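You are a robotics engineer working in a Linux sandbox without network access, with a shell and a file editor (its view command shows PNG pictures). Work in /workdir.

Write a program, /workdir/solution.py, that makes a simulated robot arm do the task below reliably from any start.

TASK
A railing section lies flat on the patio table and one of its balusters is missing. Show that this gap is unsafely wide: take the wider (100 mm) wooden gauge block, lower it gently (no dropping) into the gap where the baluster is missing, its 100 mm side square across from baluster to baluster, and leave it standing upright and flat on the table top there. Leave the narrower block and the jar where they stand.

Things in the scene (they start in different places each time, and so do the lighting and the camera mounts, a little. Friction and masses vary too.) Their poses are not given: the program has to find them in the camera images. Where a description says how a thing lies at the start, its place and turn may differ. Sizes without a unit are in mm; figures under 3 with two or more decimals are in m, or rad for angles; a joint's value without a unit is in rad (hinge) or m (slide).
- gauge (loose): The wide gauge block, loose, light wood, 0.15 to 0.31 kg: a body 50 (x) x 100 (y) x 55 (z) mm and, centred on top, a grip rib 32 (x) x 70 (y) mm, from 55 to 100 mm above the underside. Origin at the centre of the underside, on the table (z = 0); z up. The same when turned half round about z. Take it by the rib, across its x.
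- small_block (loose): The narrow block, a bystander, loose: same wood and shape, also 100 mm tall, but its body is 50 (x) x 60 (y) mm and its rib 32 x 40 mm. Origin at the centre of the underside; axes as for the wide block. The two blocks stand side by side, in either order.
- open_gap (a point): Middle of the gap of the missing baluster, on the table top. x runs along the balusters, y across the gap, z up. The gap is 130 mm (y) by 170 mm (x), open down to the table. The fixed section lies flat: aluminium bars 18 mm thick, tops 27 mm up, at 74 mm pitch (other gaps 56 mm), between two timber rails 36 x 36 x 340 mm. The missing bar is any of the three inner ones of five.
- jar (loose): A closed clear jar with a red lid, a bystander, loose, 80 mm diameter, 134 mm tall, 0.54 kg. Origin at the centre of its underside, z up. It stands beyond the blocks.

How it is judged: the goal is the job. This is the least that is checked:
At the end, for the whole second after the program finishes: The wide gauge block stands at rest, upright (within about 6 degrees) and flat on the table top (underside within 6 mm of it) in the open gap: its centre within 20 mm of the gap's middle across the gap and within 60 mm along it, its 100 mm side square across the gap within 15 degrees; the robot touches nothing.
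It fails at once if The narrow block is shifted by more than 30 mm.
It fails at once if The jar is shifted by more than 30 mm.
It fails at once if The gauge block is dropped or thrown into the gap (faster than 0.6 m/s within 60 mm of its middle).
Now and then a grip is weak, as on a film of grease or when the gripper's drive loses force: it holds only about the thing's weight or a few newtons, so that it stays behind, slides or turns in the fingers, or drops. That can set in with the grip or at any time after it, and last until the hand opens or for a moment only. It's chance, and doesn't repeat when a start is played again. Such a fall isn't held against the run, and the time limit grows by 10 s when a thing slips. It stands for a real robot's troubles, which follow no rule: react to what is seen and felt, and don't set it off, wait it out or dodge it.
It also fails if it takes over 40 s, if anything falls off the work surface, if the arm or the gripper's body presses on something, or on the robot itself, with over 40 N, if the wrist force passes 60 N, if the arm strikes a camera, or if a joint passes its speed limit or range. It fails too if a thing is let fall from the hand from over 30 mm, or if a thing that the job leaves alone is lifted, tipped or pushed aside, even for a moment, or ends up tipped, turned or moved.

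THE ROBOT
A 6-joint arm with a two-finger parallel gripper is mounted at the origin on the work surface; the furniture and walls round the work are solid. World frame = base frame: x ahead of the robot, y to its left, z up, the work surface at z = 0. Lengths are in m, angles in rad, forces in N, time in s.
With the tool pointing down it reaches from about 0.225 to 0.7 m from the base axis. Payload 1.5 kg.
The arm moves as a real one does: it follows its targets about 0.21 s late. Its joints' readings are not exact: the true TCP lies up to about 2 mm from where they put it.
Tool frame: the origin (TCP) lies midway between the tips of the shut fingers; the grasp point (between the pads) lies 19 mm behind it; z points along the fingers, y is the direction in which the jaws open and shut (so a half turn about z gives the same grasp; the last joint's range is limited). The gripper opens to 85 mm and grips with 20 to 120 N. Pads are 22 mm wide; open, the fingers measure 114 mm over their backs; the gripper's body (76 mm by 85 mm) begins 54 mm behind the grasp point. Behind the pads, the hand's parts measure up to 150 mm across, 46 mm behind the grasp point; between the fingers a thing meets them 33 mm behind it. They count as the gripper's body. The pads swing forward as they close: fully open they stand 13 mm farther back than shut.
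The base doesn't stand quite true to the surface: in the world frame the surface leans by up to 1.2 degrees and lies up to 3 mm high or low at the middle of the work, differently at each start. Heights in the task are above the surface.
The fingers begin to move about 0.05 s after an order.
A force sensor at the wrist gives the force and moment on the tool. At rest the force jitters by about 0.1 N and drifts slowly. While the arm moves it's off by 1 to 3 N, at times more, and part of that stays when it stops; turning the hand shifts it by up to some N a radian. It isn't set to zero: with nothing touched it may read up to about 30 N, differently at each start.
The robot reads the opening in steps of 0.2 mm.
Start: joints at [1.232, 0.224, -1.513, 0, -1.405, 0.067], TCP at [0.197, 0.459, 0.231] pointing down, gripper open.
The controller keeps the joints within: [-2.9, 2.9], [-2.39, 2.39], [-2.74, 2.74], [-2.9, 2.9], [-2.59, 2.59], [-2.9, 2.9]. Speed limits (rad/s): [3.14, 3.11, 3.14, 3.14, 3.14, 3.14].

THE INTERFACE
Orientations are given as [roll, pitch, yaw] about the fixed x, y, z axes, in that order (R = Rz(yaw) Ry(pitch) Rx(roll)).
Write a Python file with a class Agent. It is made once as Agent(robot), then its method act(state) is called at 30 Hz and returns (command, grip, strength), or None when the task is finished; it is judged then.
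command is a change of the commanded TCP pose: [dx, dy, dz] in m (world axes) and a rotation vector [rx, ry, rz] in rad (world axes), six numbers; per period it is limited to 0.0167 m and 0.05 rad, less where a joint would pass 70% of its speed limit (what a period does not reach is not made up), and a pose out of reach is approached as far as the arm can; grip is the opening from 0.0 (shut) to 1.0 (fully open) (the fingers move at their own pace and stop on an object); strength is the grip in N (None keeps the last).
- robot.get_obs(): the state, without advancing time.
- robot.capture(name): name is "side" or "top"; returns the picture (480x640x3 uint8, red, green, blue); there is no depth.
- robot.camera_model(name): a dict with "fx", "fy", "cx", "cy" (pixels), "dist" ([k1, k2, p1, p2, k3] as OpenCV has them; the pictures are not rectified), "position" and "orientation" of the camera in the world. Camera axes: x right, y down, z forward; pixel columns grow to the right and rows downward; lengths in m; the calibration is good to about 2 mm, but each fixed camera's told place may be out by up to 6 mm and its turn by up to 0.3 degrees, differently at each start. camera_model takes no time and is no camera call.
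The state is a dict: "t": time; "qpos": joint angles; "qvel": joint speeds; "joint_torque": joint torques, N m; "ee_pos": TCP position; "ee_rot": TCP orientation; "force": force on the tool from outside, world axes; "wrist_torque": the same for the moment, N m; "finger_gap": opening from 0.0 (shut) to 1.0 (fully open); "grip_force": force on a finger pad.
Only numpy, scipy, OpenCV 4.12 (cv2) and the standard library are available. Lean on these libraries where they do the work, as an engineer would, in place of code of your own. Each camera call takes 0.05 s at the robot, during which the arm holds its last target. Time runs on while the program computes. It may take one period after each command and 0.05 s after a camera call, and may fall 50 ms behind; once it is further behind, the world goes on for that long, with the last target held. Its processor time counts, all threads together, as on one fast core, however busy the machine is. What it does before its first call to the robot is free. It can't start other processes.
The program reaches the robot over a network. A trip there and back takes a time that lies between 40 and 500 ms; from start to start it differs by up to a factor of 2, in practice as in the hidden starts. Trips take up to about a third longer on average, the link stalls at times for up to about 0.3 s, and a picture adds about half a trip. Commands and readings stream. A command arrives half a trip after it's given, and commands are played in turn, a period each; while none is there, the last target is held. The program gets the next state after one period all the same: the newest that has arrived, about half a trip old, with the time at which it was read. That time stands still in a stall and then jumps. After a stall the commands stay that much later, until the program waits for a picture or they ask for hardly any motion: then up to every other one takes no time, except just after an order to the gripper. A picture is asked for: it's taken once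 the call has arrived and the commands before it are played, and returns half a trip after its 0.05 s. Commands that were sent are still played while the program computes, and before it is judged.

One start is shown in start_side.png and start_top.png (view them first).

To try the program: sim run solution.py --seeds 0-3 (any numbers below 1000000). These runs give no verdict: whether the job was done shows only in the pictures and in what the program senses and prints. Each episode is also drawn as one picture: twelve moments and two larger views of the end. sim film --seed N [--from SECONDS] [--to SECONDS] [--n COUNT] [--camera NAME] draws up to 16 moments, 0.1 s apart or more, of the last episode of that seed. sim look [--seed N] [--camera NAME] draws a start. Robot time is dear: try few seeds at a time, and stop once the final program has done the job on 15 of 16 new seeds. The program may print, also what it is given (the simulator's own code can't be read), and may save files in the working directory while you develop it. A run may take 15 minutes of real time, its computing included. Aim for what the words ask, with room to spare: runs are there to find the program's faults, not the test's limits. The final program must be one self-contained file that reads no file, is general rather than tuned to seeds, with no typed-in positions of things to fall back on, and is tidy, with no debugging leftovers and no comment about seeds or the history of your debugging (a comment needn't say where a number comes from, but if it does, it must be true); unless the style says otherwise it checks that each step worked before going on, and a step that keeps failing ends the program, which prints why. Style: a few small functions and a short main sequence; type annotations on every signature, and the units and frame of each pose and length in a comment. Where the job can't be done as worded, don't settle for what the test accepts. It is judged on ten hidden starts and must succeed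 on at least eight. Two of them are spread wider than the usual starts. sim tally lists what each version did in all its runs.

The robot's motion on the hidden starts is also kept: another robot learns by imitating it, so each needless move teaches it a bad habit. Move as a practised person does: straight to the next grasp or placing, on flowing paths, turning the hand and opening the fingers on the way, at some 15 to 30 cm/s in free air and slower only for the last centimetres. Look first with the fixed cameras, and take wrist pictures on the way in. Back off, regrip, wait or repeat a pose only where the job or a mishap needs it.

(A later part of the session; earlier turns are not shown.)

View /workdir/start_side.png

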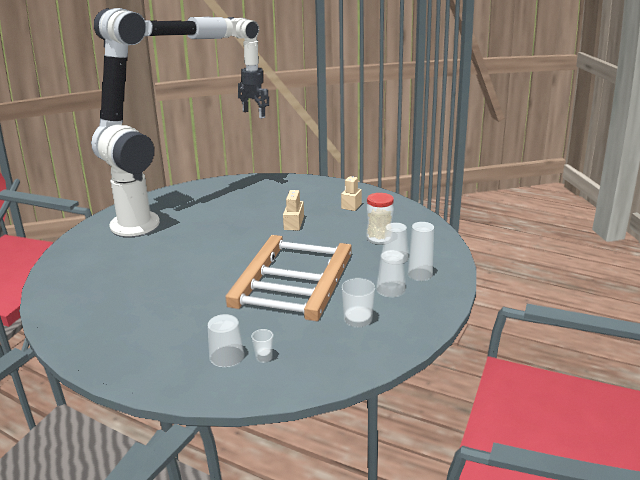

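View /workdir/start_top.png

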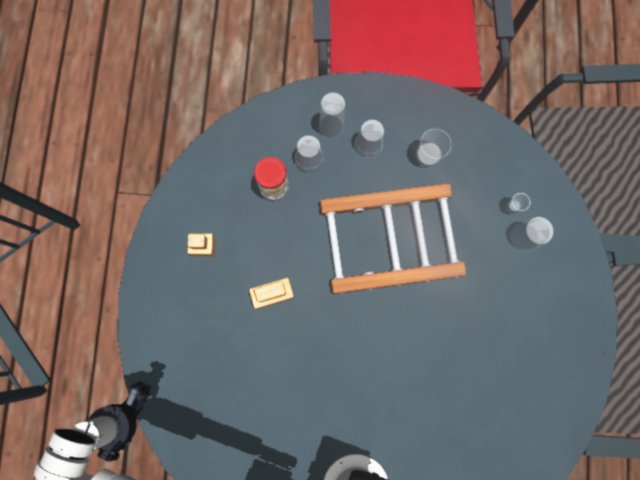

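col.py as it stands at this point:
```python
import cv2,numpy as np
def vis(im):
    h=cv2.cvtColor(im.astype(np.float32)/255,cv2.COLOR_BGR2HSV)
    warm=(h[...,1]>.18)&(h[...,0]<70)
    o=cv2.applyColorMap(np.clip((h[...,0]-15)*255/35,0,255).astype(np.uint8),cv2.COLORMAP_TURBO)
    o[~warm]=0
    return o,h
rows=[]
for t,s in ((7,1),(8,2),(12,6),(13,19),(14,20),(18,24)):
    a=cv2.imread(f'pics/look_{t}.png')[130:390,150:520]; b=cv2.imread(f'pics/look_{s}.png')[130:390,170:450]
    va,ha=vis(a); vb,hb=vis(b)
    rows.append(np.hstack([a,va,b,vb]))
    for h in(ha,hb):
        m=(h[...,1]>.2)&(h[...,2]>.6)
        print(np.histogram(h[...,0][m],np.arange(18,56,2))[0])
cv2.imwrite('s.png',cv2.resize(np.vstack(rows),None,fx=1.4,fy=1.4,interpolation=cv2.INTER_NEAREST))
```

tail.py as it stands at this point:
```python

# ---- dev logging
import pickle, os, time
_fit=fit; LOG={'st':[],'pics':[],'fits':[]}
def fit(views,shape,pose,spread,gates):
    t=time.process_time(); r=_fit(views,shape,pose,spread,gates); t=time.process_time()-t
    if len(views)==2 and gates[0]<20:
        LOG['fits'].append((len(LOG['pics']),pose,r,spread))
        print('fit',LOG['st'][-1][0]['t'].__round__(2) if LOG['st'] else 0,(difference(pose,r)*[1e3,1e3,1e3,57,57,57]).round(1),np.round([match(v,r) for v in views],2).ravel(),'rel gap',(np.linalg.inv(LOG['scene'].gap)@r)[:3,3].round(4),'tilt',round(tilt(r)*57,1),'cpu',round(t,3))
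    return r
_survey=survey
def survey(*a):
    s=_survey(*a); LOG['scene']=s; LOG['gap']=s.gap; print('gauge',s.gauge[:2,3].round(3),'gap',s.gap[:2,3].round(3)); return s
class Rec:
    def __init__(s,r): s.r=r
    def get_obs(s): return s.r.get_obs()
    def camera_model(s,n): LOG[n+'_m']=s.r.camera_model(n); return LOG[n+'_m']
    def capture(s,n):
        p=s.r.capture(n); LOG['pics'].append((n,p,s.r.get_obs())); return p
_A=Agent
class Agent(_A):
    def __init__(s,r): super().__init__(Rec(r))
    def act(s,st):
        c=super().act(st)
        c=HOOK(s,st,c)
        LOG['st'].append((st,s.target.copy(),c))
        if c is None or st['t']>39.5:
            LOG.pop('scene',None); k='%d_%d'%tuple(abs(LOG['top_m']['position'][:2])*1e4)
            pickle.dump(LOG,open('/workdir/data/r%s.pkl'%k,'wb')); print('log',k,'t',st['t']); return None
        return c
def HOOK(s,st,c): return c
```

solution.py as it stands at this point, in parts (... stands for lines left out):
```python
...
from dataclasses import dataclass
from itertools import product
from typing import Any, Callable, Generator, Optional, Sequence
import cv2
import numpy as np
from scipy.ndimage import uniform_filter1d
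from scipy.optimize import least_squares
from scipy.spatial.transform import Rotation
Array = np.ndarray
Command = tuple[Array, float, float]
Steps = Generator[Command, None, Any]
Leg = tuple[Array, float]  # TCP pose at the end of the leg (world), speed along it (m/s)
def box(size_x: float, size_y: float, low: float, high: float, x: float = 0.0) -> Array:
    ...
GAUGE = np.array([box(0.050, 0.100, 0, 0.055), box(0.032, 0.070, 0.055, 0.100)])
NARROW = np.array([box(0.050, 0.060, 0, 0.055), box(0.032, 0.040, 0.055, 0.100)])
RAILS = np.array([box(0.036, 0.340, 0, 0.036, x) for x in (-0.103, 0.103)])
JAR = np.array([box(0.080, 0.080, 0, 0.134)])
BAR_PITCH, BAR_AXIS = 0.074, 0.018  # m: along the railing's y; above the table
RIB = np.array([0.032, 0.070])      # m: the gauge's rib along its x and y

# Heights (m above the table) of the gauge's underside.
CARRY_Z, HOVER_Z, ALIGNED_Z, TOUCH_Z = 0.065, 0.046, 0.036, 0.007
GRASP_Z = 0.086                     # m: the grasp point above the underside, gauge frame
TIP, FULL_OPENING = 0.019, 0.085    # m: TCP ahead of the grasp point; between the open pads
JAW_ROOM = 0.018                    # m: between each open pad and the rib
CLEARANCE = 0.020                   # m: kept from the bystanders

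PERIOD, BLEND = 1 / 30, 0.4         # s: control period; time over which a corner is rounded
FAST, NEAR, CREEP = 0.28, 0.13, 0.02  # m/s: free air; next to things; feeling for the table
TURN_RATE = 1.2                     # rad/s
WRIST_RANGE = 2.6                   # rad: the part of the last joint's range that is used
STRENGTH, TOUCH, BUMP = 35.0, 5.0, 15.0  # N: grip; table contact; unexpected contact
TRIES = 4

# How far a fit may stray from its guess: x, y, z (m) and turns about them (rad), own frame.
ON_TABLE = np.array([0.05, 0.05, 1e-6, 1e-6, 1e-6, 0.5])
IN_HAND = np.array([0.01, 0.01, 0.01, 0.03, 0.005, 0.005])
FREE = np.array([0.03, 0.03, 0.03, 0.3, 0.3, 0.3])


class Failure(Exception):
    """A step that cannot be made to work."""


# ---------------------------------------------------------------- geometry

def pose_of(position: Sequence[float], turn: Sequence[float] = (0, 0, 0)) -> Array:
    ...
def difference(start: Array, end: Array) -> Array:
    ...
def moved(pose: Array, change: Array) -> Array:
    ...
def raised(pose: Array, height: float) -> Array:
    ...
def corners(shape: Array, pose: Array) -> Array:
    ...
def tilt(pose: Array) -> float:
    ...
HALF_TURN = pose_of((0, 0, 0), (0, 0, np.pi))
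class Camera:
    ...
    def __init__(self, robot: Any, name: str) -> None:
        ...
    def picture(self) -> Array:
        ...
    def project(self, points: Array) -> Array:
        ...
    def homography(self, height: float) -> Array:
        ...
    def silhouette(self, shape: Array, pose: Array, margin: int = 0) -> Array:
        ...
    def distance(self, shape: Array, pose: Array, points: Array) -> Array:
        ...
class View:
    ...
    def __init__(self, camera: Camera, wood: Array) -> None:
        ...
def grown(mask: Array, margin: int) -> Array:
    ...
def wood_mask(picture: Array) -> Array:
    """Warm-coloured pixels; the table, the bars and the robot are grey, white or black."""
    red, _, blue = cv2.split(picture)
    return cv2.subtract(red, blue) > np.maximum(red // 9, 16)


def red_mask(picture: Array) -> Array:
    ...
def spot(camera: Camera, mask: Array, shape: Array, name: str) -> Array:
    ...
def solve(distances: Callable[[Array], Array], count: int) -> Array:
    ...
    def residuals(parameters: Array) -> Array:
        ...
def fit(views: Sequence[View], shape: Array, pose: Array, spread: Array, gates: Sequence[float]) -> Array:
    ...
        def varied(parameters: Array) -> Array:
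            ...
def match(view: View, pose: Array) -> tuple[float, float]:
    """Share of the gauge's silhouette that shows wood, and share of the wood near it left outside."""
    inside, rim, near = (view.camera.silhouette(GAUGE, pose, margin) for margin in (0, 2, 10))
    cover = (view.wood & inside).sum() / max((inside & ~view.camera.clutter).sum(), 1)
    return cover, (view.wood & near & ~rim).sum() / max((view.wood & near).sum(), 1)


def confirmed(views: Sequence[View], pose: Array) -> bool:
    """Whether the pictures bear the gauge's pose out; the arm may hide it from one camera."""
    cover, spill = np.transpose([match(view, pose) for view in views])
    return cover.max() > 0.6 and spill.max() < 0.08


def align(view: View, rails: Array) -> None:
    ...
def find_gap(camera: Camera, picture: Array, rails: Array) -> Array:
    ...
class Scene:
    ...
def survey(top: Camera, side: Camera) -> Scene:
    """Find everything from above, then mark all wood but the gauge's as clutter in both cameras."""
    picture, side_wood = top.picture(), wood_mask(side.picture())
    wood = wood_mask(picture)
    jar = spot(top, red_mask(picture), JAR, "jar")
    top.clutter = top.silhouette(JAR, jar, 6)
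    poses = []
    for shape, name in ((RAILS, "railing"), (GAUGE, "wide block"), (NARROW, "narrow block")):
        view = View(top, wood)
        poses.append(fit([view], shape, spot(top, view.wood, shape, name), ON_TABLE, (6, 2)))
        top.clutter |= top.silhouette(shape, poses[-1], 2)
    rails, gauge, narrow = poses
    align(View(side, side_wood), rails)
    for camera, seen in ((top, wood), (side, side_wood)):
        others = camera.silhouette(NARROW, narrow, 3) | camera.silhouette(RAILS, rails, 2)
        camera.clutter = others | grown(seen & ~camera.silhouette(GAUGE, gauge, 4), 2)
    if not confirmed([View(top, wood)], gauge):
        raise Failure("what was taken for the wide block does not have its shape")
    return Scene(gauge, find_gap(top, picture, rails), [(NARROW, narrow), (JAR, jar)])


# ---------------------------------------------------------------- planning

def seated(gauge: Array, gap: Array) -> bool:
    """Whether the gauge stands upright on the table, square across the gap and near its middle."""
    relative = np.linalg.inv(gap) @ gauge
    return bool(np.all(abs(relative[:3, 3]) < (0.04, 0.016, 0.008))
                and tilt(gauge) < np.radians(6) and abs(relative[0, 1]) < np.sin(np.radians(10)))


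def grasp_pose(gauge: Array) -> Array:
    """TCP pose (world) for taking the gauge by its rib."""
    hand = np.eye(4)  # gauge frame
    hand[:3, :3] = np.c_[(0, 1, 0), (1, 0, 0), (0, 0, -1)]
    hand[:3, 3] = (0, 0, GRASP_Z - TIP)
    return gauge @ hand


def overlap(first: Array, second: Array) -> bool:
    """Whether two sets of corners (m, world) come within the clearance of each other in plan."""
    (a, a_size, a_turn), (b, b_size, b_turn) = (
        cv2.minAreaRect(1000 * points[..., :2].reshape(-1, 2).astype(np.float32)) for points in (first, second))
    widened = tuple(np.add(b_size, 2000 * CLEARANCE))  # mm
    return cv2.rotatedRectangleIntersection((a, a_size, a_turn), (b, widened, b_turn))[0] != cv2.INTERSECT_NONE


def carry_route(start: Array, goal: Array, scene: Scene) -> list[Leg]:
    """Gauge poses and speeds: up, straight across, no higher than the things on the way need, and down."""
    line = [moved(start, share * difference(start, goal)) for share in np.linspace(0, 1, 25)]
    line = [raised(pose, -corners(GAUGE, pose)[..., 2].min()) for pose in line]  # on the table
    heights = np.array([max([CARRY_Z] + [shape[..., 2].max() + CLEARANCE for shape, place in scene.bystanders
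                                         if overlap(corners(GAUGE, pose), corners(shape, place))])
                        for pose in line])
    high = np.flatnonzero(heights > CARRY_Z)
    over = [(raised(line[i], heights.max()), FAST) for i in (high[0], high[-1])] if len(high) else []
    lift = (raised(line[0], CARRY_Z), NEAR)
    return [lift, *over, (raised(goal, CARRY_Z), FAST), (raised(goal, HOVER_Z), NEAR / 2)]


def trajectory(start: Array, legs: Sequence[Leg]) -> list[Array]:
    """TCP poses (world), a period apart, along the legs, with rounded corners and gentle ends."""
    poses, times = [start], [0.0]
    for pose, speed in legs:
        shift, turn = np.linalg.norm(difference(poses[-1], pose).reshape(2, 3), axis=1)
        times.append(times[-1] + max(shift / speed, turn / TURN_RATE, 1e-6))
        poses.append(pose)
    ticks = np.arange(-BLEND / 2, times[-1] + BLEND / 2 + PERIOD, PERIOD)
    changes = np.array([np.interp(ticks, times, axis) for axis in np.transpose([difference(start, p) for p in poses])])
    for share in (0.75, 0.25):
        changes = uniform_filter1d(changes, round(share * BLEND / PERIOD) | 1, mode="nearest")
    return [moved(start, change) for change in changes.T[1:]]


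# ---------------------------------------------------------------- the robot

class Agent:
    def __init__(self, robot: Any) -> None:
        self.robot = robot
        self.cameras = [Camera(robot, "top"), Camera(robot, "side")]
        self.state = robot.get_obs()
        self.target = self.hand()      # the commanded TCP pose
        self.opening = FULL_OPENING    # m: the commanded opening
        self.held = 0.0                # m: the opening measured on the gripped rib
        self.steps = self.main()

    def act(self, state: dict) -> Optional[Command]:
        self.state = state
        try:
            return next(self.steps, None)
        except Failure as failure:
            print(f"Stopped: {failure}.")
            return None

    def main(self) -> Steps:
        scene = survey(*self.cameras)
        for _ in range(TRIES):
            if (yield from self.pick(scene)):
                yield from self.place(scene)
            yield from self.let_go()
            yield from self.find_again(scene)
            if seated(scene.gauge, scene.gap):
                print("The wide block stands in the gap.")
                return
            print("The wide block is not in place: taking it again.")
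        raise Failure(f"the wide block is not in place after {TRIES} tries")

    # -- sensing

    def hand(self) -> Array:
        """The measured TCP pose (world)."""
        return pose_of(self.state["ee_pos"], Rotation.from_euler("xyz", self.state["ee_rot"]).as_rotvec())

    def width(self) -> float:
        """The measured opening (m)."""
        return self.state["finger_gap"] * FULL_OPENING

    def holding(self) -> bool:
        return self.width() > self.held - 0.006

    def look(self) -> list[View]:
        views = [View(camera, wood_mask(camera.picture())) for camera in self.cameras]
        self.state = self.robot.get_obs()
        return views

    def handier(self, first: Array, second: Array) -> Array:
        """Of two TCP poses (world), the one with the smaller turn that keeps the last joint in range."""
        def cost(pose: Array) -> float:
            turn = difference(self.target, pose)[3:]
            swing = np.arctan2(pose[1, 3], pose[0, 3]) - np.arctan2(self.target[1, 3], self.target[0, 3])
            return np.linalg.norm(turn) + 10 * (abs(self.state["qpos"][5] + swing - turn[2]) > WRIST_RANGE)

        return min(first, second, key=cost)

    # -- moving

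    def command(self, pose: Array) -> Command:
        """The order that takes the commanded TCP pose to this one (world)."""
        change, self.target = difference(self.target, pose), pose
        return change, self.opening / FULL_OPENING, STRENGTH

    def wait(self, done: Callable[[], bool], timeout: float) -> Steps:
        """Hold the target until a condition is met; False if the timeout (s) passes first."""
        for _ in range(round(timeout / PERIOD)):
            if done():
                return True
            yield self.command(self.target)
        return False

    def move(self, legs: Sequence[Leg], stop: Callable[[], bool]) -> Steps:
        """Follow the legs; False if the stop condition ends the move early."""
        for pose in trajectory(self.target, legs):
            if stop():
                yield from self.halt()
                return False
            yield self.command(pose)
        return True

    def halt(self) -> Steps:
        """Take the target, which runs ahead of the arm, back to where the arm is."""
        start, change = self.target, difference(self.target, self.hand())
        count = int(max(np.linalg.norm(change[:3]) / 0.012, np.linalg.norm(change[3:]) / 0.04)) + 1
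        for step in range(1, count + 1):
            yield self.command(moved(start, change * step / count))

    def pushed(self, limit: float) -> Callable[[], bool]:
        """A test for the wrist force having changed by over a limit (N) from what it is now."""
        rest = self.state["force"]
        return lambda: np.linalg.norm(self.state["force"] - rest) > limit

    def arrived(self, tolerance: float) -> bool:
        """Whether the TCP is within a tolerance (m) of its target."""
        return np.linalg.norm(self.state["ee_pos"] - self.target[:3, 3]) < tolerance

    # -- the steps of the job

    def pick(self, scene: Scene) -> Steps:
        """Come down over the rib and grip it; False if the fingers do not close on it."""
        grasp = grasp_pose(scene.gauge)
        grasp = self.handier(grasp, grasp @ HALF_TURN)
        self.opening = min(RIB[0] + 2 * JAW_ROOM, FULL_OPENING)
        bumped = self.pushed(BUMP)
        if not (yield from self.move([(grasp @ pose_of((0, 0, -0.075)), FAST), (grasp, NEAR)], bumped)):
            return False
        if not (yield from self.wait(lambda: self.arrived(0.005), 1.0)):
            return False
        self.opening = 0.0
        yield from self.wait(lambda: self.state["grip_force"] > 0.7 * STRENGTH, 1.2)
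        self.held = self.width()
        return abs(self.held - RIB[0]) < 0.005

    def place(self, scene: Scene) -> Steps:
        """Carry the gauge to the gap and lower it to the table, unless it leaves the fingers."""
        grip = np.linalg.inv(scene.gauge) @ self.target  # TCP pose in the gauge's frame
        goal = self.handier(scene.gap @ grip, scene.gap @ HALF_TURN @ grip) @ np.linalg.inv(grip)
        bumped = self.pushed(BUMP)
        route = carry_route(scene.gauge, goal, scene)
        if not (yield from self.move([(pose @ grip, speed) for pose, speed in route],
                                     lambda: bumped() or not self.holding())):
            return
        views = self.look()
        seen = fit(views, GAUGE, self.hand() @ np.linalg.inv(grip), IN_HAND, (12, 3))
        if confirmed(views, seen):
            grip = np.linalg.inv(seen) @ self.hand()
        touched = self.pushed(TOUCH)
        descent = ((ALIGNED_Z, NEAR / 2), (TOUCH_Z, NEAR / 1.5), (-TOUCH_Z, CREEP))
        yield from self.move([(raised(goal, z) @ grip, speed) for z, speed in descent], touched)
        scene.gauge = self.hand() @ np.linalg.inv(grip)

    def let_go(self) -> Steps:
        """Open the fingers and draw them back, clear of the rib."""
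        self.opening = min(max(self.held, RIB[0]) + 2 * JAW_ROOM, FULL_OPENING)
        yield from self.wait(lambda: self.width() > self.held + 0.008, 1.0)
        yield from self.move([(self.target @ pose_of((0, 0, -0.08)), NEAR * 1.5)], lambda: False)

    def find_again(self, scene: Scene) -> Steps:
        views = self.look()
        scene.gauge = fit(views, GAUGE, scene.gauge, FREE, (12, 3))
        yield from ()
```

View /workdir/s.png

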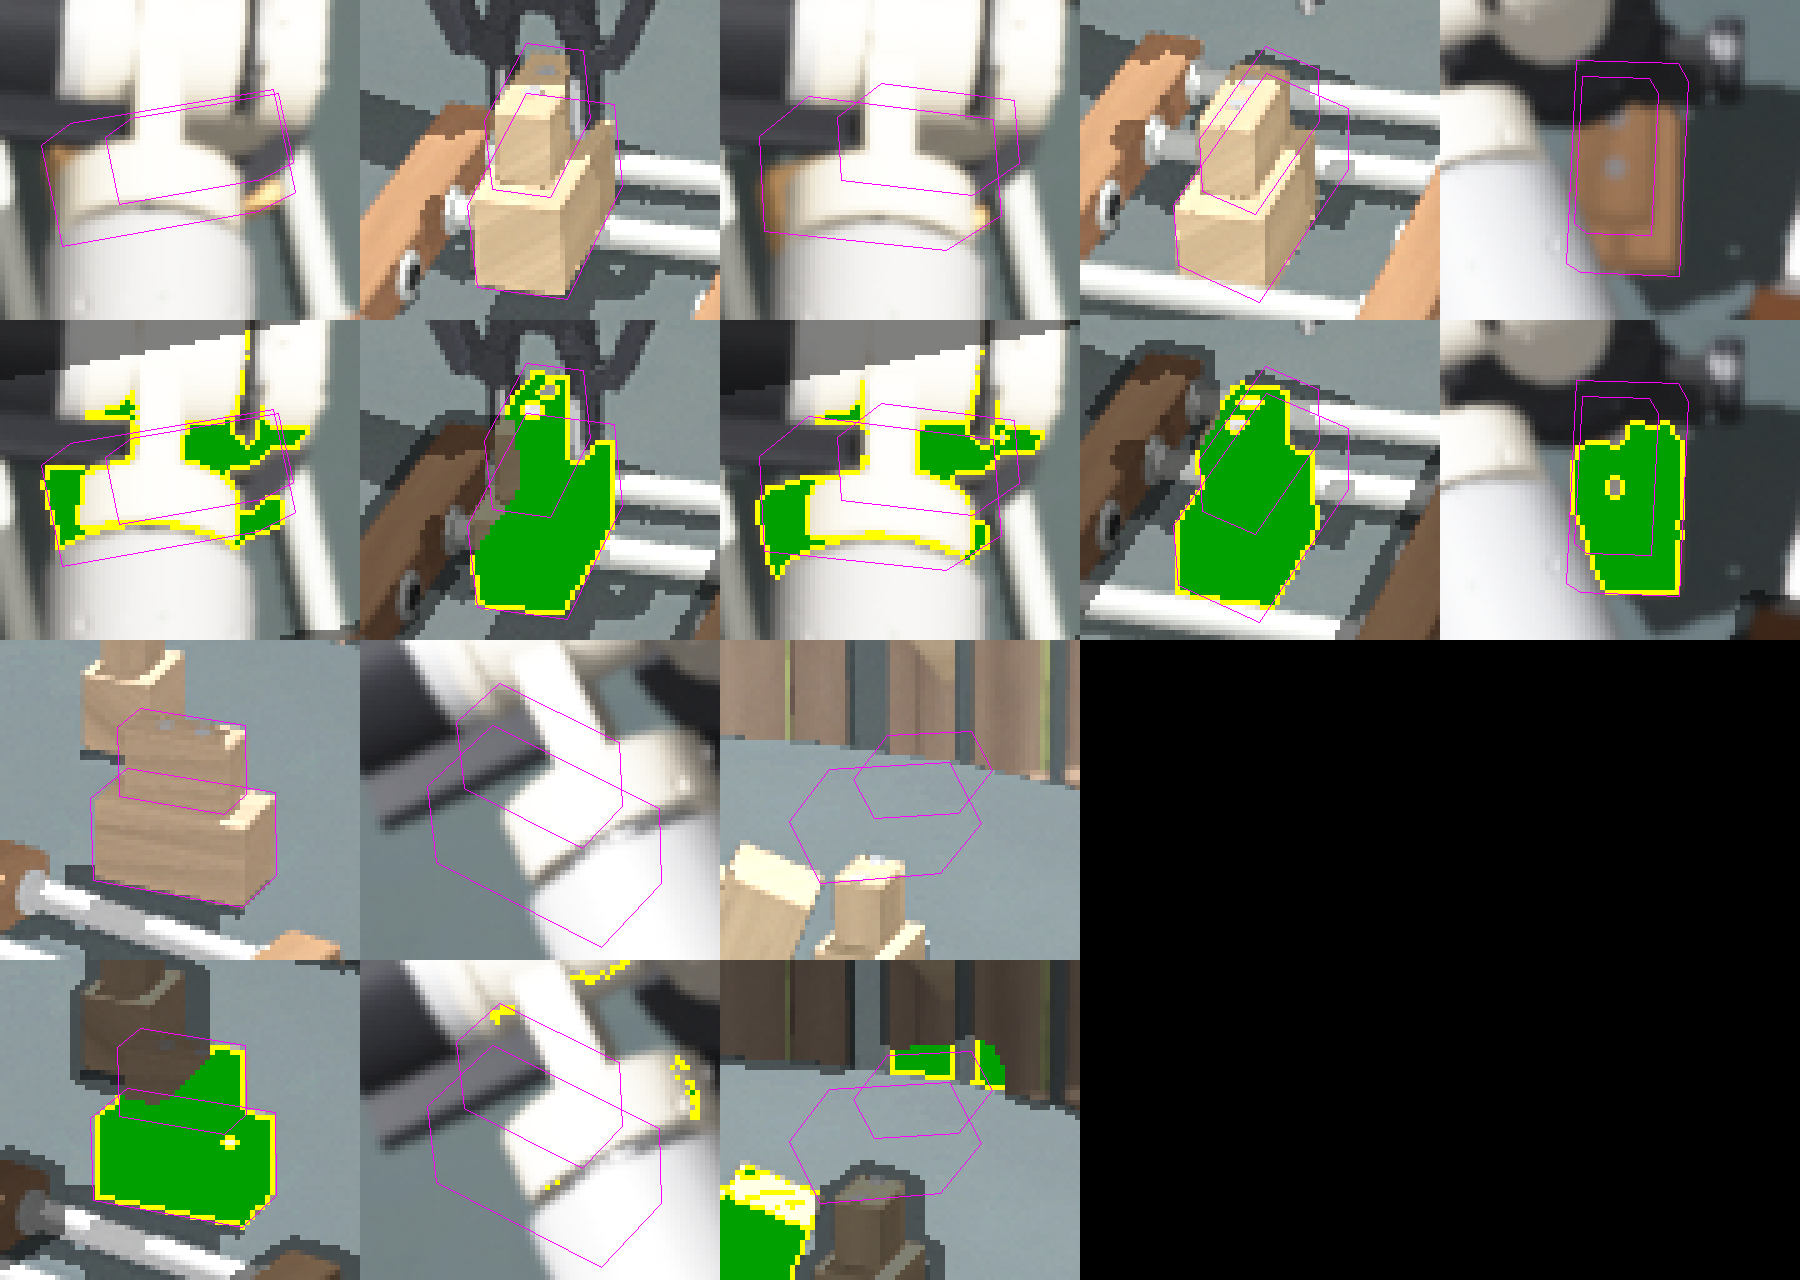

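```bash
cd /workdir; cat > col.py <<'E'
import cv2,numpy as np
rows=[]
for ids in ((1,2,3),(4,5,6),(19,20,21),(22,23,24)):
    r=[]
    for s in ids:
        b=cv2.imread(f'pics/look_{s}.png')[140:310,190:390]; d=b[...,2].astype(int)-b[...,0]
        o=b.copy(); R=b[...,2]
        o[d>np.maximum(R//9,16)]=(0,140,0)
        o[(d<=np.maximum(R//9,16))&(d>18)]=(0,0,255); o[(d<=18)&(d>10)]=(255,0,0)
        r.append(o)
    rows.append(np.hstack(r))
cv2.imwrite('s.png',cv2.resize(np.vstack(rows),None,fx=3,fy=3,interpolation=cv2.INTER_NEAREST))
E
python3 col.py
```

View /workdir/s.png

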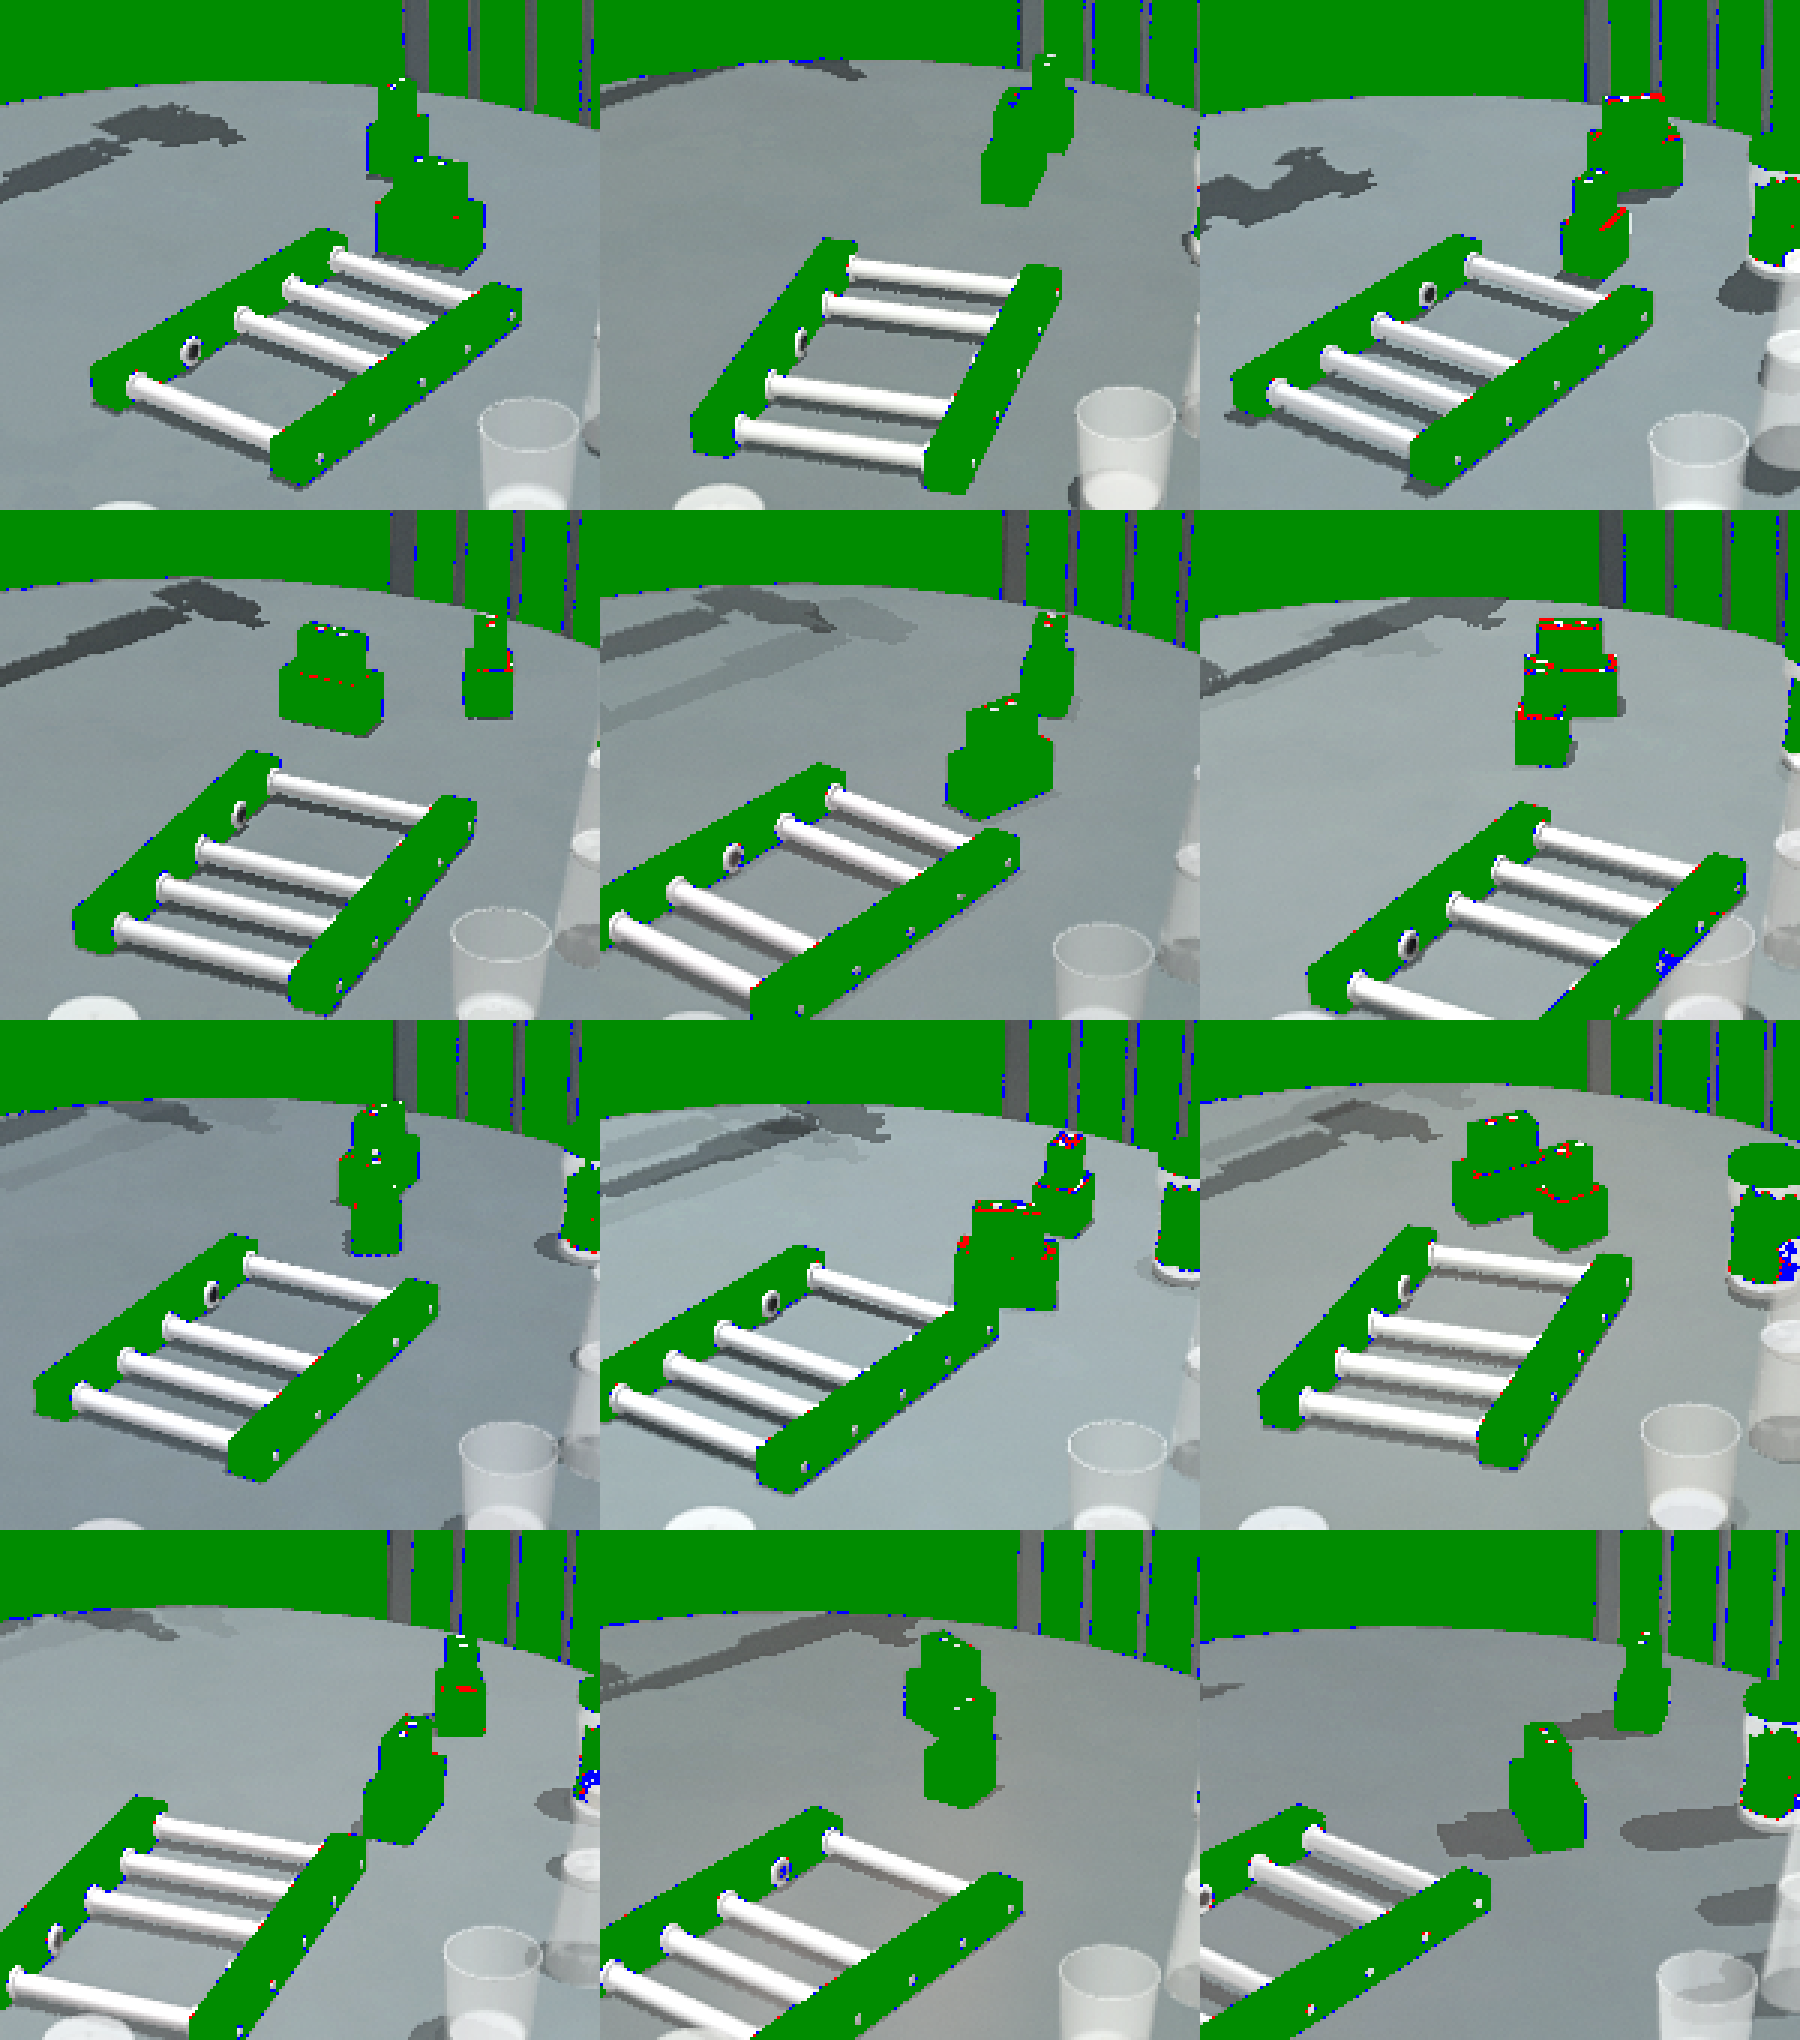

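```bash
cd /workdir; python3 - <<'E'
s=open('solution.py').read()
def rep(a,b):
    global s
    assert s.count(a)==1,a
    s=s.replace(a,b)
def cut(a,b,new):
    global s
    i=s.index(a); j=s.index(b,i) if b else len(s)
    s=s[:i]+new+s[j:]
rep("return cv2.subtract(red, blue) > np.maximum(red // 9, 16)","return cv2.subtract(red, blue) > 17")
cut("# Heights (m above","class Failure",'''# Heights (m above the table) of the gauge's underside: carried; looked at; lined up; about to touch.
CARRY_Z, HOVER_Z, ALIGNED_Z, TOUCH_Z = 0.070, 0.046, 0.036, 0.008
GRASP_Z = 0.086                       # m: the grasp point above the underside, gauge frame
CLEAR_Z = 0.140                       # m: TCP height (world) at which the fingers clear everything
TIP, FULL_OPENING = 0.019, 0.085      # m: TCP ahead of the grasp point; between the open pads
JAW_ROOM = 0.018                      # m: between each open pad and the rib
CLEARANCE = 0.020                     # m: kept between the carried gauge and the bystanders

PERIOD = 1 / 30                       # s
FAST, NEAR, SLOW, CREEP = 0.28, 0.14, 0.055, 0.018  # m/s: from free air down to feeling for the table
TURN_RATE = 1.2                       # rad/s
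WRIST_RANGE = 2.6                     # rad: the part of the last joint's range that is used
STRENGTH = 30.0                       # N: the grip
TOUCH, BUMP = 5.0, 18.0               # N at the wrist: setting down; an unexpected contact
TRIES = 4

# How far a fit may stray from its guess: x, y, z (m) and turns about them (rad), own frame.
ON_TABLE = np.array([0.05, 0.05, 1e-6, 1e-6, 1e-6, 0.5])
STANDING = np.array([0.01, 0.01, 1e-6, 0.02, 0.02, 0.05])
FALLEN = np.array([0.03, 0.03, 0.03, 0.3, 0.3, 0.3])
IN_HAND = np.array([0.0005, 0.004, 0.01, 1e-6, 0.03, 1e-6])  # tool axes, about the grasp point


''')
cut("def confirmed","def align",'''def confirmed(view: View, pose: Array) -> bool:
    """Whether the view bears the gauge's pose out."""
    cover, spill = match(view, pose)
    return cover > 0.6 and spill < 0.05


def search(top: View, side: View, near: Array) -> Array:
    """Pose of the gauge after a fall near a point (m, world), however it came to lie."""
    _, _, stats, centres = cv2.connectedComponentsWithStats(grown(top.wood, 3).astype(np.uint8))
    centres = centres[1:][stats[1:, cv2.CC_STAT_AREA] > 400]
    if not len(centres):
        raise Failure("the wide block is not to be seen")
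    middle = pose_of((0, 0, 0.04))  # the gauge's middle, above its underside and above the table
    places = cv2.perspectiveTransform(centres[None], np.linalg.inv(top.camera.homography(middle[2, 3])))[0]
    place = min(places, key=lambda xy: np.linalg.norm(xy - near[:2]))
    leans = np.radians([(0, 0, 0), (40, 0, 0), (90, 0, 0), (0, 40, 0), (0, 90, 0)])
    guesses = [pose_of((*place, 0), (0, 0, yaw)) @ middle @ pose_of((0, 0, 0), lean) @ np.linalg.inv(middle)
               for lean, yaw in product(leans, np.radians(range(0, 360, 45)))]

    def score(pose: Array) -> float:
        return sum(np.subtract(*match(view, pose)) for view in (top, side))

    likely = sorted(guesses, key=score)[-16:]
    pose = max((fit([top, side], GAUGE, guess, FALLEN, (15, 6, 3)) for guess in likely), key=score)
    if not (confirmed(top, pose) and confirmed(side, pose)):
        raise Failure("cannot make out how the wide block lies")
    return pose


''')
rep("confirmed([View(top, wood)], gauge)","confirmed(View(top, wood), gauge)")
cut("def seated","def overlap",'''def seated(gauge: Array, gap: Array) -> bool:
    """Whether the gauge stands upright on the table, square across the gap and near its middle."""
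    relative = np.linalg.inv(gap) @ gauge
    return bool(np.all(abs(relative[:3, 3]) < (0.04, 0.018, TOUCH_Z))
                and tilt(gauge) < np.radians(6) and abs(relative[0, 1]) < np.sin(np.radians(10)))


def grasp_on(gauge: Array) -> tuple[Array, float]:
    """TCP pose (world) for taking the gauge by its rib, and the rib's width (m) between the pads.

    The jaws close across the rib's x, or its y if the gauge lies on its side. On a leaning gauge
    the hand shares the lean between picking up and setting down.
    """
    up = gauge[2, :3]  # the vertical in the gauge's frame
    across, along = (0, 1) if abs(up[0]) < 0.7 else (1, 0)
    lean = np.arctan2(up[along], up[2])
    if abs(lean) > np.radians(120):
        raise Failure("the wide block lies on its rib")
    axes = np.eye(3)
    pointing = -np.cos(lean / 2) * axes[2] - np.sin(lean / 2) * axes[along]
    point = GRASP_Z * axes[2] + np.sin(lean / 2) * (RIB[along] / 2 - 0.005) * axes[along]
    hand = pose_of(point + TIP * pointing)
    hand[:3, :3] = np.c_[np.cross(axes[across], pointing), axes[across], pointing]
    return gauge @ hand, RIB[across]


''')
rep("""    lift = (raised(line[0], CARRY_Z), NEAR)
    return [lift, *over, (raised(goal, CARRY_Z), FAST), (raised(goal, HOVER_Z), NEAR / 2)]""",
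"""    lift = (raised(line[0], CARRY_Z), NEAR)
    return [lift, *over, (raised(goal, CARRY_Z), FAST), (raised(goal, HOVER_Z), NEAR / 2)]""")
rep('''def trajectory(start: Array, legs: Sequence[Leg]) -> list[Array]:
    """TCP poses (world), a period apart, along the legs, with rounded corners and gentle ends."""''',
'''def trajectory(start: Array, legs: Sequence[Leg], blend: float) -> list[Array]:
    """TCP poses (world), a period apart, along the legs; each change of speed is spread over blend (s)."""''')
s=s.replace("BLEND","blend")
cut("class Agent",None,'''class Agent:
    def __init__(self, robot: Any) -> None:
        self.robot = robot
        self.top, self.side = Camera(robot, "top"), Camera(robot, "side")
        self.state = robot.get_obs()
        self.target = self.hand()          # the commanded TCP pose
        self.opening = FULL_OPENING        # m: the commanded opening
        self.rib = RIB[0]                  # m: the width of the rib between the pads
        self.unloaded = self.state["force"]  # N, world: the wrist's reading with the hand empty
        self.steps = self.main()

    def act(self, state: dict) -> Optional[Command]:
        self.state = state
        try:
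            return next(self.steps, None)
        except Failure as failure:
            print(f"Stopped: {failure}.")
            return None

    def main(self) -> Steps:
        scene = survey(self.top, self.side)
        for _ in range(TRIES):
            gripped = yield from self.pick(scene)
            if gripped:
                yield from self.place(scene)
            yield from self.let_go()
            if not (gripped and self.stands_as_expected(scene)):
                yield from self.find_again(scene)
            if seated(scene.gauge, scene.gap):
                print("The wide block stands in the gap.")
                return
            print("The wide block is not in the gap.")
        raise Failure(f"no success in {TRIES} tries")

    # -- the steps of the job

    def pick(self, scene: Scene) -> Steps:
        """Come down over the rib and grip it; False if the fingers do not close on it."""
        grasp, self.rib = grasp_on(scene.gauge)
        grasp = self.handier(grasp, grasp @ HALF_TURN)
        before = grasp @ pose_of((0, 0, -0.075))
        above = raised(before, max(CLEAR_Z - before[2, 3], 0))
        speed = NEAR if tilt(scene.gauge) < 0.1 else SLOW
        self.open()
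        if not (yield from self.move([(above, FAST), (before, NEAR), (grasp, speed)], self.bumped)):
            return False
        return (yield from self.wait(self.arrived, 1.0)) and (yield from self.close())

    def place(self, scene: Scene) -> Steps:
        """Carry the gauge to the gap and stand it on the table there, unless it leaves the fingers."""
        grasp = self.target
        grip = np.linalg.inv(scene.gauge) @ grasp  # the TCP's pose in the gauge's frame
        goal = self.handier(scene.gap @ grip, scene.gap @ HALF_TURN @ grip) @ np.linalg.inv(grip)

        def weak_at_lift() -> bool:
            return self.weak() and np.linalg.norm(self.state["ee_pos"] - grasp[:3, 3]) < 0.015

        for _ in range(TRIES):
            route = carry_route(self.target @ np.linalg.inv(grip), goal, scene)
            carried = yield from self.move([(pose @ grip, speed) for pose, speed in route],
                                           lambda: self.bumped() or weak_at_lift(), self.empty)
            if weak_at_lift():
                yield from self.regrip(grasp)
            elif not self.empty():
                grip = self.grip_as_seen(grip)
                if carried:
                    scene.gauge = goal
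                    down, grip, goal = yield from self.lower(grip, goal)
                    if down:
                        return
            if self.empty():
                print("The wide block has slipped from the fingers.")
                return
        raise Failure("cannot bring the wide block down into the gap")

    def regrip(self, grasp: Array) -> Steps:
        """Answer a weak grip at lift-off: back down to the grasp (TCP pose, world), open and close again."""
        print("The grip is weak: gripping again.")
        yield from self.move([(grasp, SLOW)], self.bumped, blend=0.1)
        yield from self.wait(self.arrived, 0.5)
        self.open()
        yield from self.wait(self.opened, 1.0)
        yield from self.close()

    def lower(self, grip: Array, goal: Array) -> Steps:
        """Lower the gauge until it touches: whether it is down on the table, and the grip and goal to go on with."""
        rest = self.state["force"]
        descent = ((ALIGNED_Z, SLOW), (TOUCH_Z, SLOW), (-TOUCH_Z, CREEP))
        untouched = yield from self.move([(raised(goal, z) @ grip, speed) for z, speed in descent],
                                         lambda: self.state["force"][2] - rest[2] > TOUCH, self.empty, blend=0.1)
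        if untouched:
            yield from self.wait(lambda: self.state["force"][2] - rest[2] > TOUCH, 0.3)
        if (self.hand() @ np.linalg.inv(grip))[2, 3] > TOUCH_Z:  # it has slid in the fingers or met a bar
            grip = self.grip_as_seen(grip)
        return (self.hand() @ np.linalg.inv(grip))[2, 3] <= TOUCH_Z, grip, goal

    def let_go(self) -> Steps:
        """Open the fingers and draw them back until they are clear."""
        self.open()
        yield from self.wait(self.opened, 1.0)
        back = min(max(CLEAR_Z - self.target[2, 3], 0), 0.075)
        yield from self.move([(self.target @ pose_of((0, 0, -back)), 0.2)], blend=0.25)

    def stands_as_expected(self, scene: Scene) -> bool:
        """Whether the side camera, which the arm does not block, shows the gauge standing where it should."""
        view = self.look(self.side)
        seen = fit([view], GAUGE, scene.gauge, STANDING, (8, 3))
        there = seated(seen, scene.gauge) and confirmed(view, seen)
        if there:
            scene.gauge = seen
        return there

    def find_again(self, scene: Scene) -> Steps:
        """Draw the hand in, out of the top camera's way, and search for the gauge with both cameras."""
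        here = self.target[:3, 3]
        aside = raised(self.target, max(0.2 - here[2], 0))
        aside[:2, 3] *= 0.28 / np.hypot(*here[:2])
        slant = Rotation.align_vectors((0, 0, -1), aside[:3, 2])[0].as_rotvec()
        above = raised(self.target, max(CLEAR_Z - here[2], 0))
        yield from self.move([(above, NEAR), (moved(aside, np.r_[0, 0, 0, slant]), FAST)], self.bumped)
        yield from self.wait(self.arrived, 0.6)
        scene.gauge = search(self.look(self.top), self.look(self.side), here)
        self.target = self.hand()

    # -- sensing

    def hand(self) -> Array:
        """The measured TCP pose (world)."""
        return pose_of(self.state["ee_pos"], Rotation.from_euler("xyz", self.state["ee_rot"]).as_rotvec())

    def spare_opening(self) -> float:
        """The measured opening less the rib's width (m)."""
        return self.state["finger_gap"] * FULL_OPENING - self.rib

    def opened(self) -> bool:
        return self.spare_opening() > 0.005

    def empty(self) -> bool:
        return self.spare_opening() < -0.006

    def weak(self) -> bool:
        return self.state["grip_force"] < 0.6 * STRENGTH

    def bumped(self) -> bool:
        return np.linalg.norm(self.state["force"] - self.unloaded) > BUMP

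    def arrived(self) -> bool:
        return np.linalg.norm(self.state["ee_pos"] - self.target[:3, 3]) < 0.006

    def look(self, camera: Camera) -> View:
        view = View(camera, wood_mask(camera.picture()))
        self.state = self.robot.get_obs()
        return view

    def grip_as_seen(self, grip: Array) -> Array:
        """The TCP's pose in the gauge's frame, corrected by a side picture for any sliding or turning."""
        view = self.look(self.side)
        to_pads = pose_of((0, 0, -TIP))
        to_gauge = np.linalg.inv(grip @ to_pads)
        seen = fit([view], corners(GAUGE, to_gauge), self.hand() @ to_pads, IN_HAND, (14, 6, 3)) @ to_gauge
        return np.linalg.inv(seen) @ self.hand() if confirmed(view, seen) else grip

    # -- moving

    def handier(self, first: Array, second: Array) -> Array:
        """Of two TCP poses (world), the one with the smaller turn that keeps the last joint in range."""
        def cost(pose: Array) -> float:
            turn = difference(self.target, pose)[3:]
            swing = np.arctan2(pose[1, 3], pose[0, 3]) - np.arctan2(self.target[1, 3], self.target[0, 3])
            return np.linalg.norm(turn) + 10 * (abs(self.state["qpos"][5] + swing - turn[2]) > WRIST_RANGE)

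        return min(first, second, key=cost)

    def open(self) -> None:
        self.opening = min(self.rib + 2 * JAW_ROOM, FULL_OPENING)

    def close(self) -> Steps:
        """Close the fingers; False if they do not stop at the rib's width."""
        self.opening, self.unloaded = 0.0, self.state["force"]
        yield from self.wait(lambda: not self.weak(), 0.9)
        return not (self.opened() or self.empty())

    def command(self, pose: Array) -> Command:
        """The order that takes the commanded TCP pose to this one (world)."""
        change, self.target = difference(self.target, pose), pose
        return change, self.opening / FULL_OPENING, STRENGTH

    def wait(self, done: Callable[[], bool], timeout: float) -> Steps:
        """Hold the target until a condition is met; False if the timeout (s) passes first."""
        for _ in range(round(timeout / PERIOD)):
            if done():
                return True
            yield self.command(self.target)
        return False

    def move(self, legs: Sequence[Leg], blocked: Callable[[], bool] = bool, futile: Callable[[], bool] = bool,
             blend: float = 0.4) -> Steps:
        """Follow the legs. False if cut short: at once when blocked, or coasting to rest when futile."""
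        for pose in trajectory(self.target, legs, blend):
            if futile():
                return False
            if blocked():
                yield from self.halt()
                return False
            yield self.command(pose)
        return True

    def halt(self) -> Steps:
        """Take the target, which runs ahead of the arm, back to where the arm is."""
        start, change = self.target, difference(self.target, self.hand())
        count = int(max(np.linalg.norm(change[:3]) / 0.012, np.linalg.norm(change[3:]) / 0.04)) + 1
        for step in range(1, count + 1):
            yield self.command(moved(start, change * step / count))
''')
open('solution.py','w').write(s)
E
cat > tail.py <<'E'

# ---- dev logging
import pickle, os, time
np.set_printoptions(suppress=True,linewidth=200)
_fit=fit; LOG={'st':[],'pics':[],'fits':[]}
def now(): return round(LOG['st'][-1][0]['t'],2) if LOG['st'] else 0
def fit(views,shape,pose,spread,gates):
    t=time.process_time(); r=_fit(views,shape,pose,spread,gates); t=time.process_time()-t
    if spread is IN_HAND or spread is STANDING:
        M=np.eye(4); M[:3]=np.linalg.lstsq(np.c_[GAUGE.reshape(-1,3),np.ones(16)],shape.reshape(-1,3),rcond=None)[0].T
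        g=r@M; LOG['fits'].append((len(LOG['pics']),pose@M,g))
        print('hand' if spread is IN_HAND else 'stand',now(),'d',(difference(pose@M,g)*[1e3,1e3,1e3,57,57,57]).round(1),np.round(match(views[0],g),2),'in gap',((np.linalg.inv(LOG['gap'])@g)[:3,3]*1e3).round(1),'cpu',round(t,3))
    return r
_search=search
def search(*a):
    t=time.process_time(); g=_search(*a); LOG['fits'].append((len(LOG['pics']),g,g))
    print('search',now(),'in gap',((np.linalg.inv(LOG['gap'])@g)[:3,3]*1e3).round(1),'up',g[2,:3].round(2),'yaw',round(57.3*np.arcsin((np.linalg.inv(LOG['gap'])@g)[0,1]),1),np.round([match(v,g) for v in a[:2]],2).ravel(),'cpu',round(time.process_time()-t,2)); return g
_survey=survey
def survey(*a):
    s=_survey(*a); LOG['scene']=s; LOG['gap']=s.gap; print('gauge',s.gauge[:2,3].round(3),'gap',s.gap[:2,3].round(3)); return s
class Rec:
    def __init__(s,r): s.r=r
    def get_obs(s): return s.r.get_obs()
    def camera_model(s,n): LOG[n+'_m']=s.r.camera_model(n); return LOG[n+'_m']
    def capture(s,n):
        p=s.r.capture(n); LOG['pics'].append((n,p,s.r.get_obs())); return p
_A=Agent
class Agent(_A):
    def __init__(s,r): super().__init__(Rec(r))
    def main(s):
        yield from super().main()
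        print('done at',now(),'narrow/jar check:')
        yield from s.find_again(LOG['scene'])
        w=wood_mask(s.top.picture()); s.top.clutter[:]=False; n=LOG['scene'].bystanders[0][1]
        print('narrow moved',(difference(n,_fit([View(s.top,w)],NARROW,n,ON_TABLE,(6,2)))*[1e3,1e3,1e3,57,57,57]).round(1)[[0,1,5]])
    def act(s,st):
        c=super().act(st)
        c=HOOK(s,st,c)
        LOG['st'].append((st,s.target.copy(),c))
        if c is None or st['t']>39.5:
            LOG.pop('scene',None); k='%d_%d'%tuple(abs(LOG['top_m']['position'][:2])*1e4)
            pickle.dump(LOG,open('/workdir/data/r%s.pkl'%k,'wb')); print('log',k,'t',st['t']); return None
        return c
def HOOK(s,st,c): return c
E
cat solution.py tail.py > dev.py; sim run dev.py --seeds 0-3
```

```text
seed 0: ran (12.62 s, 0.76 s of it while the program computed)
  peaks (forces smoothed over 0.04 s; joint_speed as a share of its limit): {'wrist_N': 13.14, 'joint_speed': 0.53}
  printed:
    gauge [0.584 0.209] gap [ 0.557 -0.111]
    hand 5.98 d [ 0.4 -2.6 -0.  -1.7  0.3 -0. ] [0.78 0.  ] in gap [-1.5  2.1 50. ] cpu 0.007
    stand 8.38 d [ 2.9 -5.2  0.  -0.8 -0.5  2.7] [0.87 0.  ] in gap [-3.8  4.5  0. ] cpu 0.005
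    The wide block stands in the gap.
    done at 8.38 narrow/jar check:
    search 10.3 in gap [-2.5  2.8 -0.7] up [ 0.02 -0.05  1.  ] yaw -0.5 [0.92 0.   0.87 0.  ] cpu 0.5
    narrow moved [-0.  0.  0.]
    log 3742_869 t 10.325
seed 1: ran (12.38 s, 0.82 s of it while the program computed)
  peaks (forces smoothed over 0.04 s; joint_speed as a share of its limit): {'wrist_N': 10.11, 'joint_speed': 0.31}
  printed:
    gauge [0.509 0.308] gap [ 0.564 -0.085]
    hand 3.12 d [-2.3 -0.6 -0.  -0.1 -0.  -0. ] [0.87 0.  ] in gap [ 14.  398.    1.4] cpu 0.004
    hand 5.91 d [-1.7 -2.2  0.2 -1.3 -0.2 -0. ] [0.86 0.  ] in gap [ 0.5 -1.5 51.2] cpu 0.006
    stand 8.24 d [ 2.6 -2.7  0.  -0.5  0.9  1.3] [0.86 0.  ] in gap [ 2.1 -3.1  0. ] cpu 0.003
    The wide block stands in the gap.
    done at 8.24 narrow/jar check:
    search 10.07 in gap [0.5 0.9 0.1] up [-0.05  0.07  1.  ] yaw -0.5 [0.93 0.   0.85 0.  ] cpu 0.55
    narrow moved [ 0.  -0.   0.2]
    log 3955_925 t 10.1
seed 2: ran (12.4 s, 0.72 s of it while the program computed)
  peaks (forces smoothed over 0.04 s; joint_speed as a share of its limit): {'wrist_N': 15.27, 'joint_speed': 0.33}
  printed:
    gauge [0.532 0.413] gap [0.544 0.039]
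    hand 5.84 d [-0.9 -0.5  4.7 -0.5  0.1 -0. ] [0.74 0.  ] in gap [ 0.4  0.  54.8] cpu 0.008
    stand 8.34 d [ 3.4 -4.8  0.   0.1 -0.2  2.5] [0.83 0.  ] in gap [-4.1  4.2  0. ] cpu 0.005
    The wide block stands in the gap.
    done at 8.34 narrow/jar check:
    search 10.17 in gap [-5.5  9.1  2.6] up [0.02 0.1  0.99] yaw -0.4 [0.91 0.   0.83 0.  ] cpu 0.48
    narrow moved [ 0. -0.  0.]
    log 3550_647 t 10.2083
seed 3: ran (12.51 s, 0.79 s of it while the program computed)
  peaks (forces smoothed over 0.04 s; joint_speed as a share of its limit): {'wrist_N': 14.51, 'joint_speed': 0.28}
  printed:
    gauge [0.467 0.245] gap [ 0.583 -0.011]
    hand 3.11 d [-0.8 -0.  -4.8 -0.   0.3  0. ] [0.8 0. ] in gap [-107.5  259.4   -3.5] cpu 0.007
    hand 5.81 d [ 0.1 -6.   3.6 -3.9 -0.1 -0. ] [0.83 0.  ] in gap [ 2.2 -5.4 55.2] cpu 0.008
    stand 8.22 d [ 3.1 -5.5 -0.   0.   0.4  3.1] [0.82 0.  ] in gap [ 2.9 -5.6 -0. ] cpu 0.004
    The wide block stands in the gap.
    done at 8.22 narrow/jar check:
    search 10.18 in gap [ 2.  -3.3 -0.2] up [-0.    0.04  1.  ] yaw -2.0 [0.9  0.   0.83 0.  ] cpu 0.52
    narrow moved [-0.  -0.  -0.1]
    log 3482_753 t 10.2167
seed 0 drawn, picture: /workdir/pics/film_13_0.png
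seed 1 drawn, picture: /workdir/pics/film_13_1.png
seed 2 drawn, picture: /workdir/pics/film_13_2.png
seed 3 drawn, picture: /workdir/pics/film_13_3.png
4 run
```

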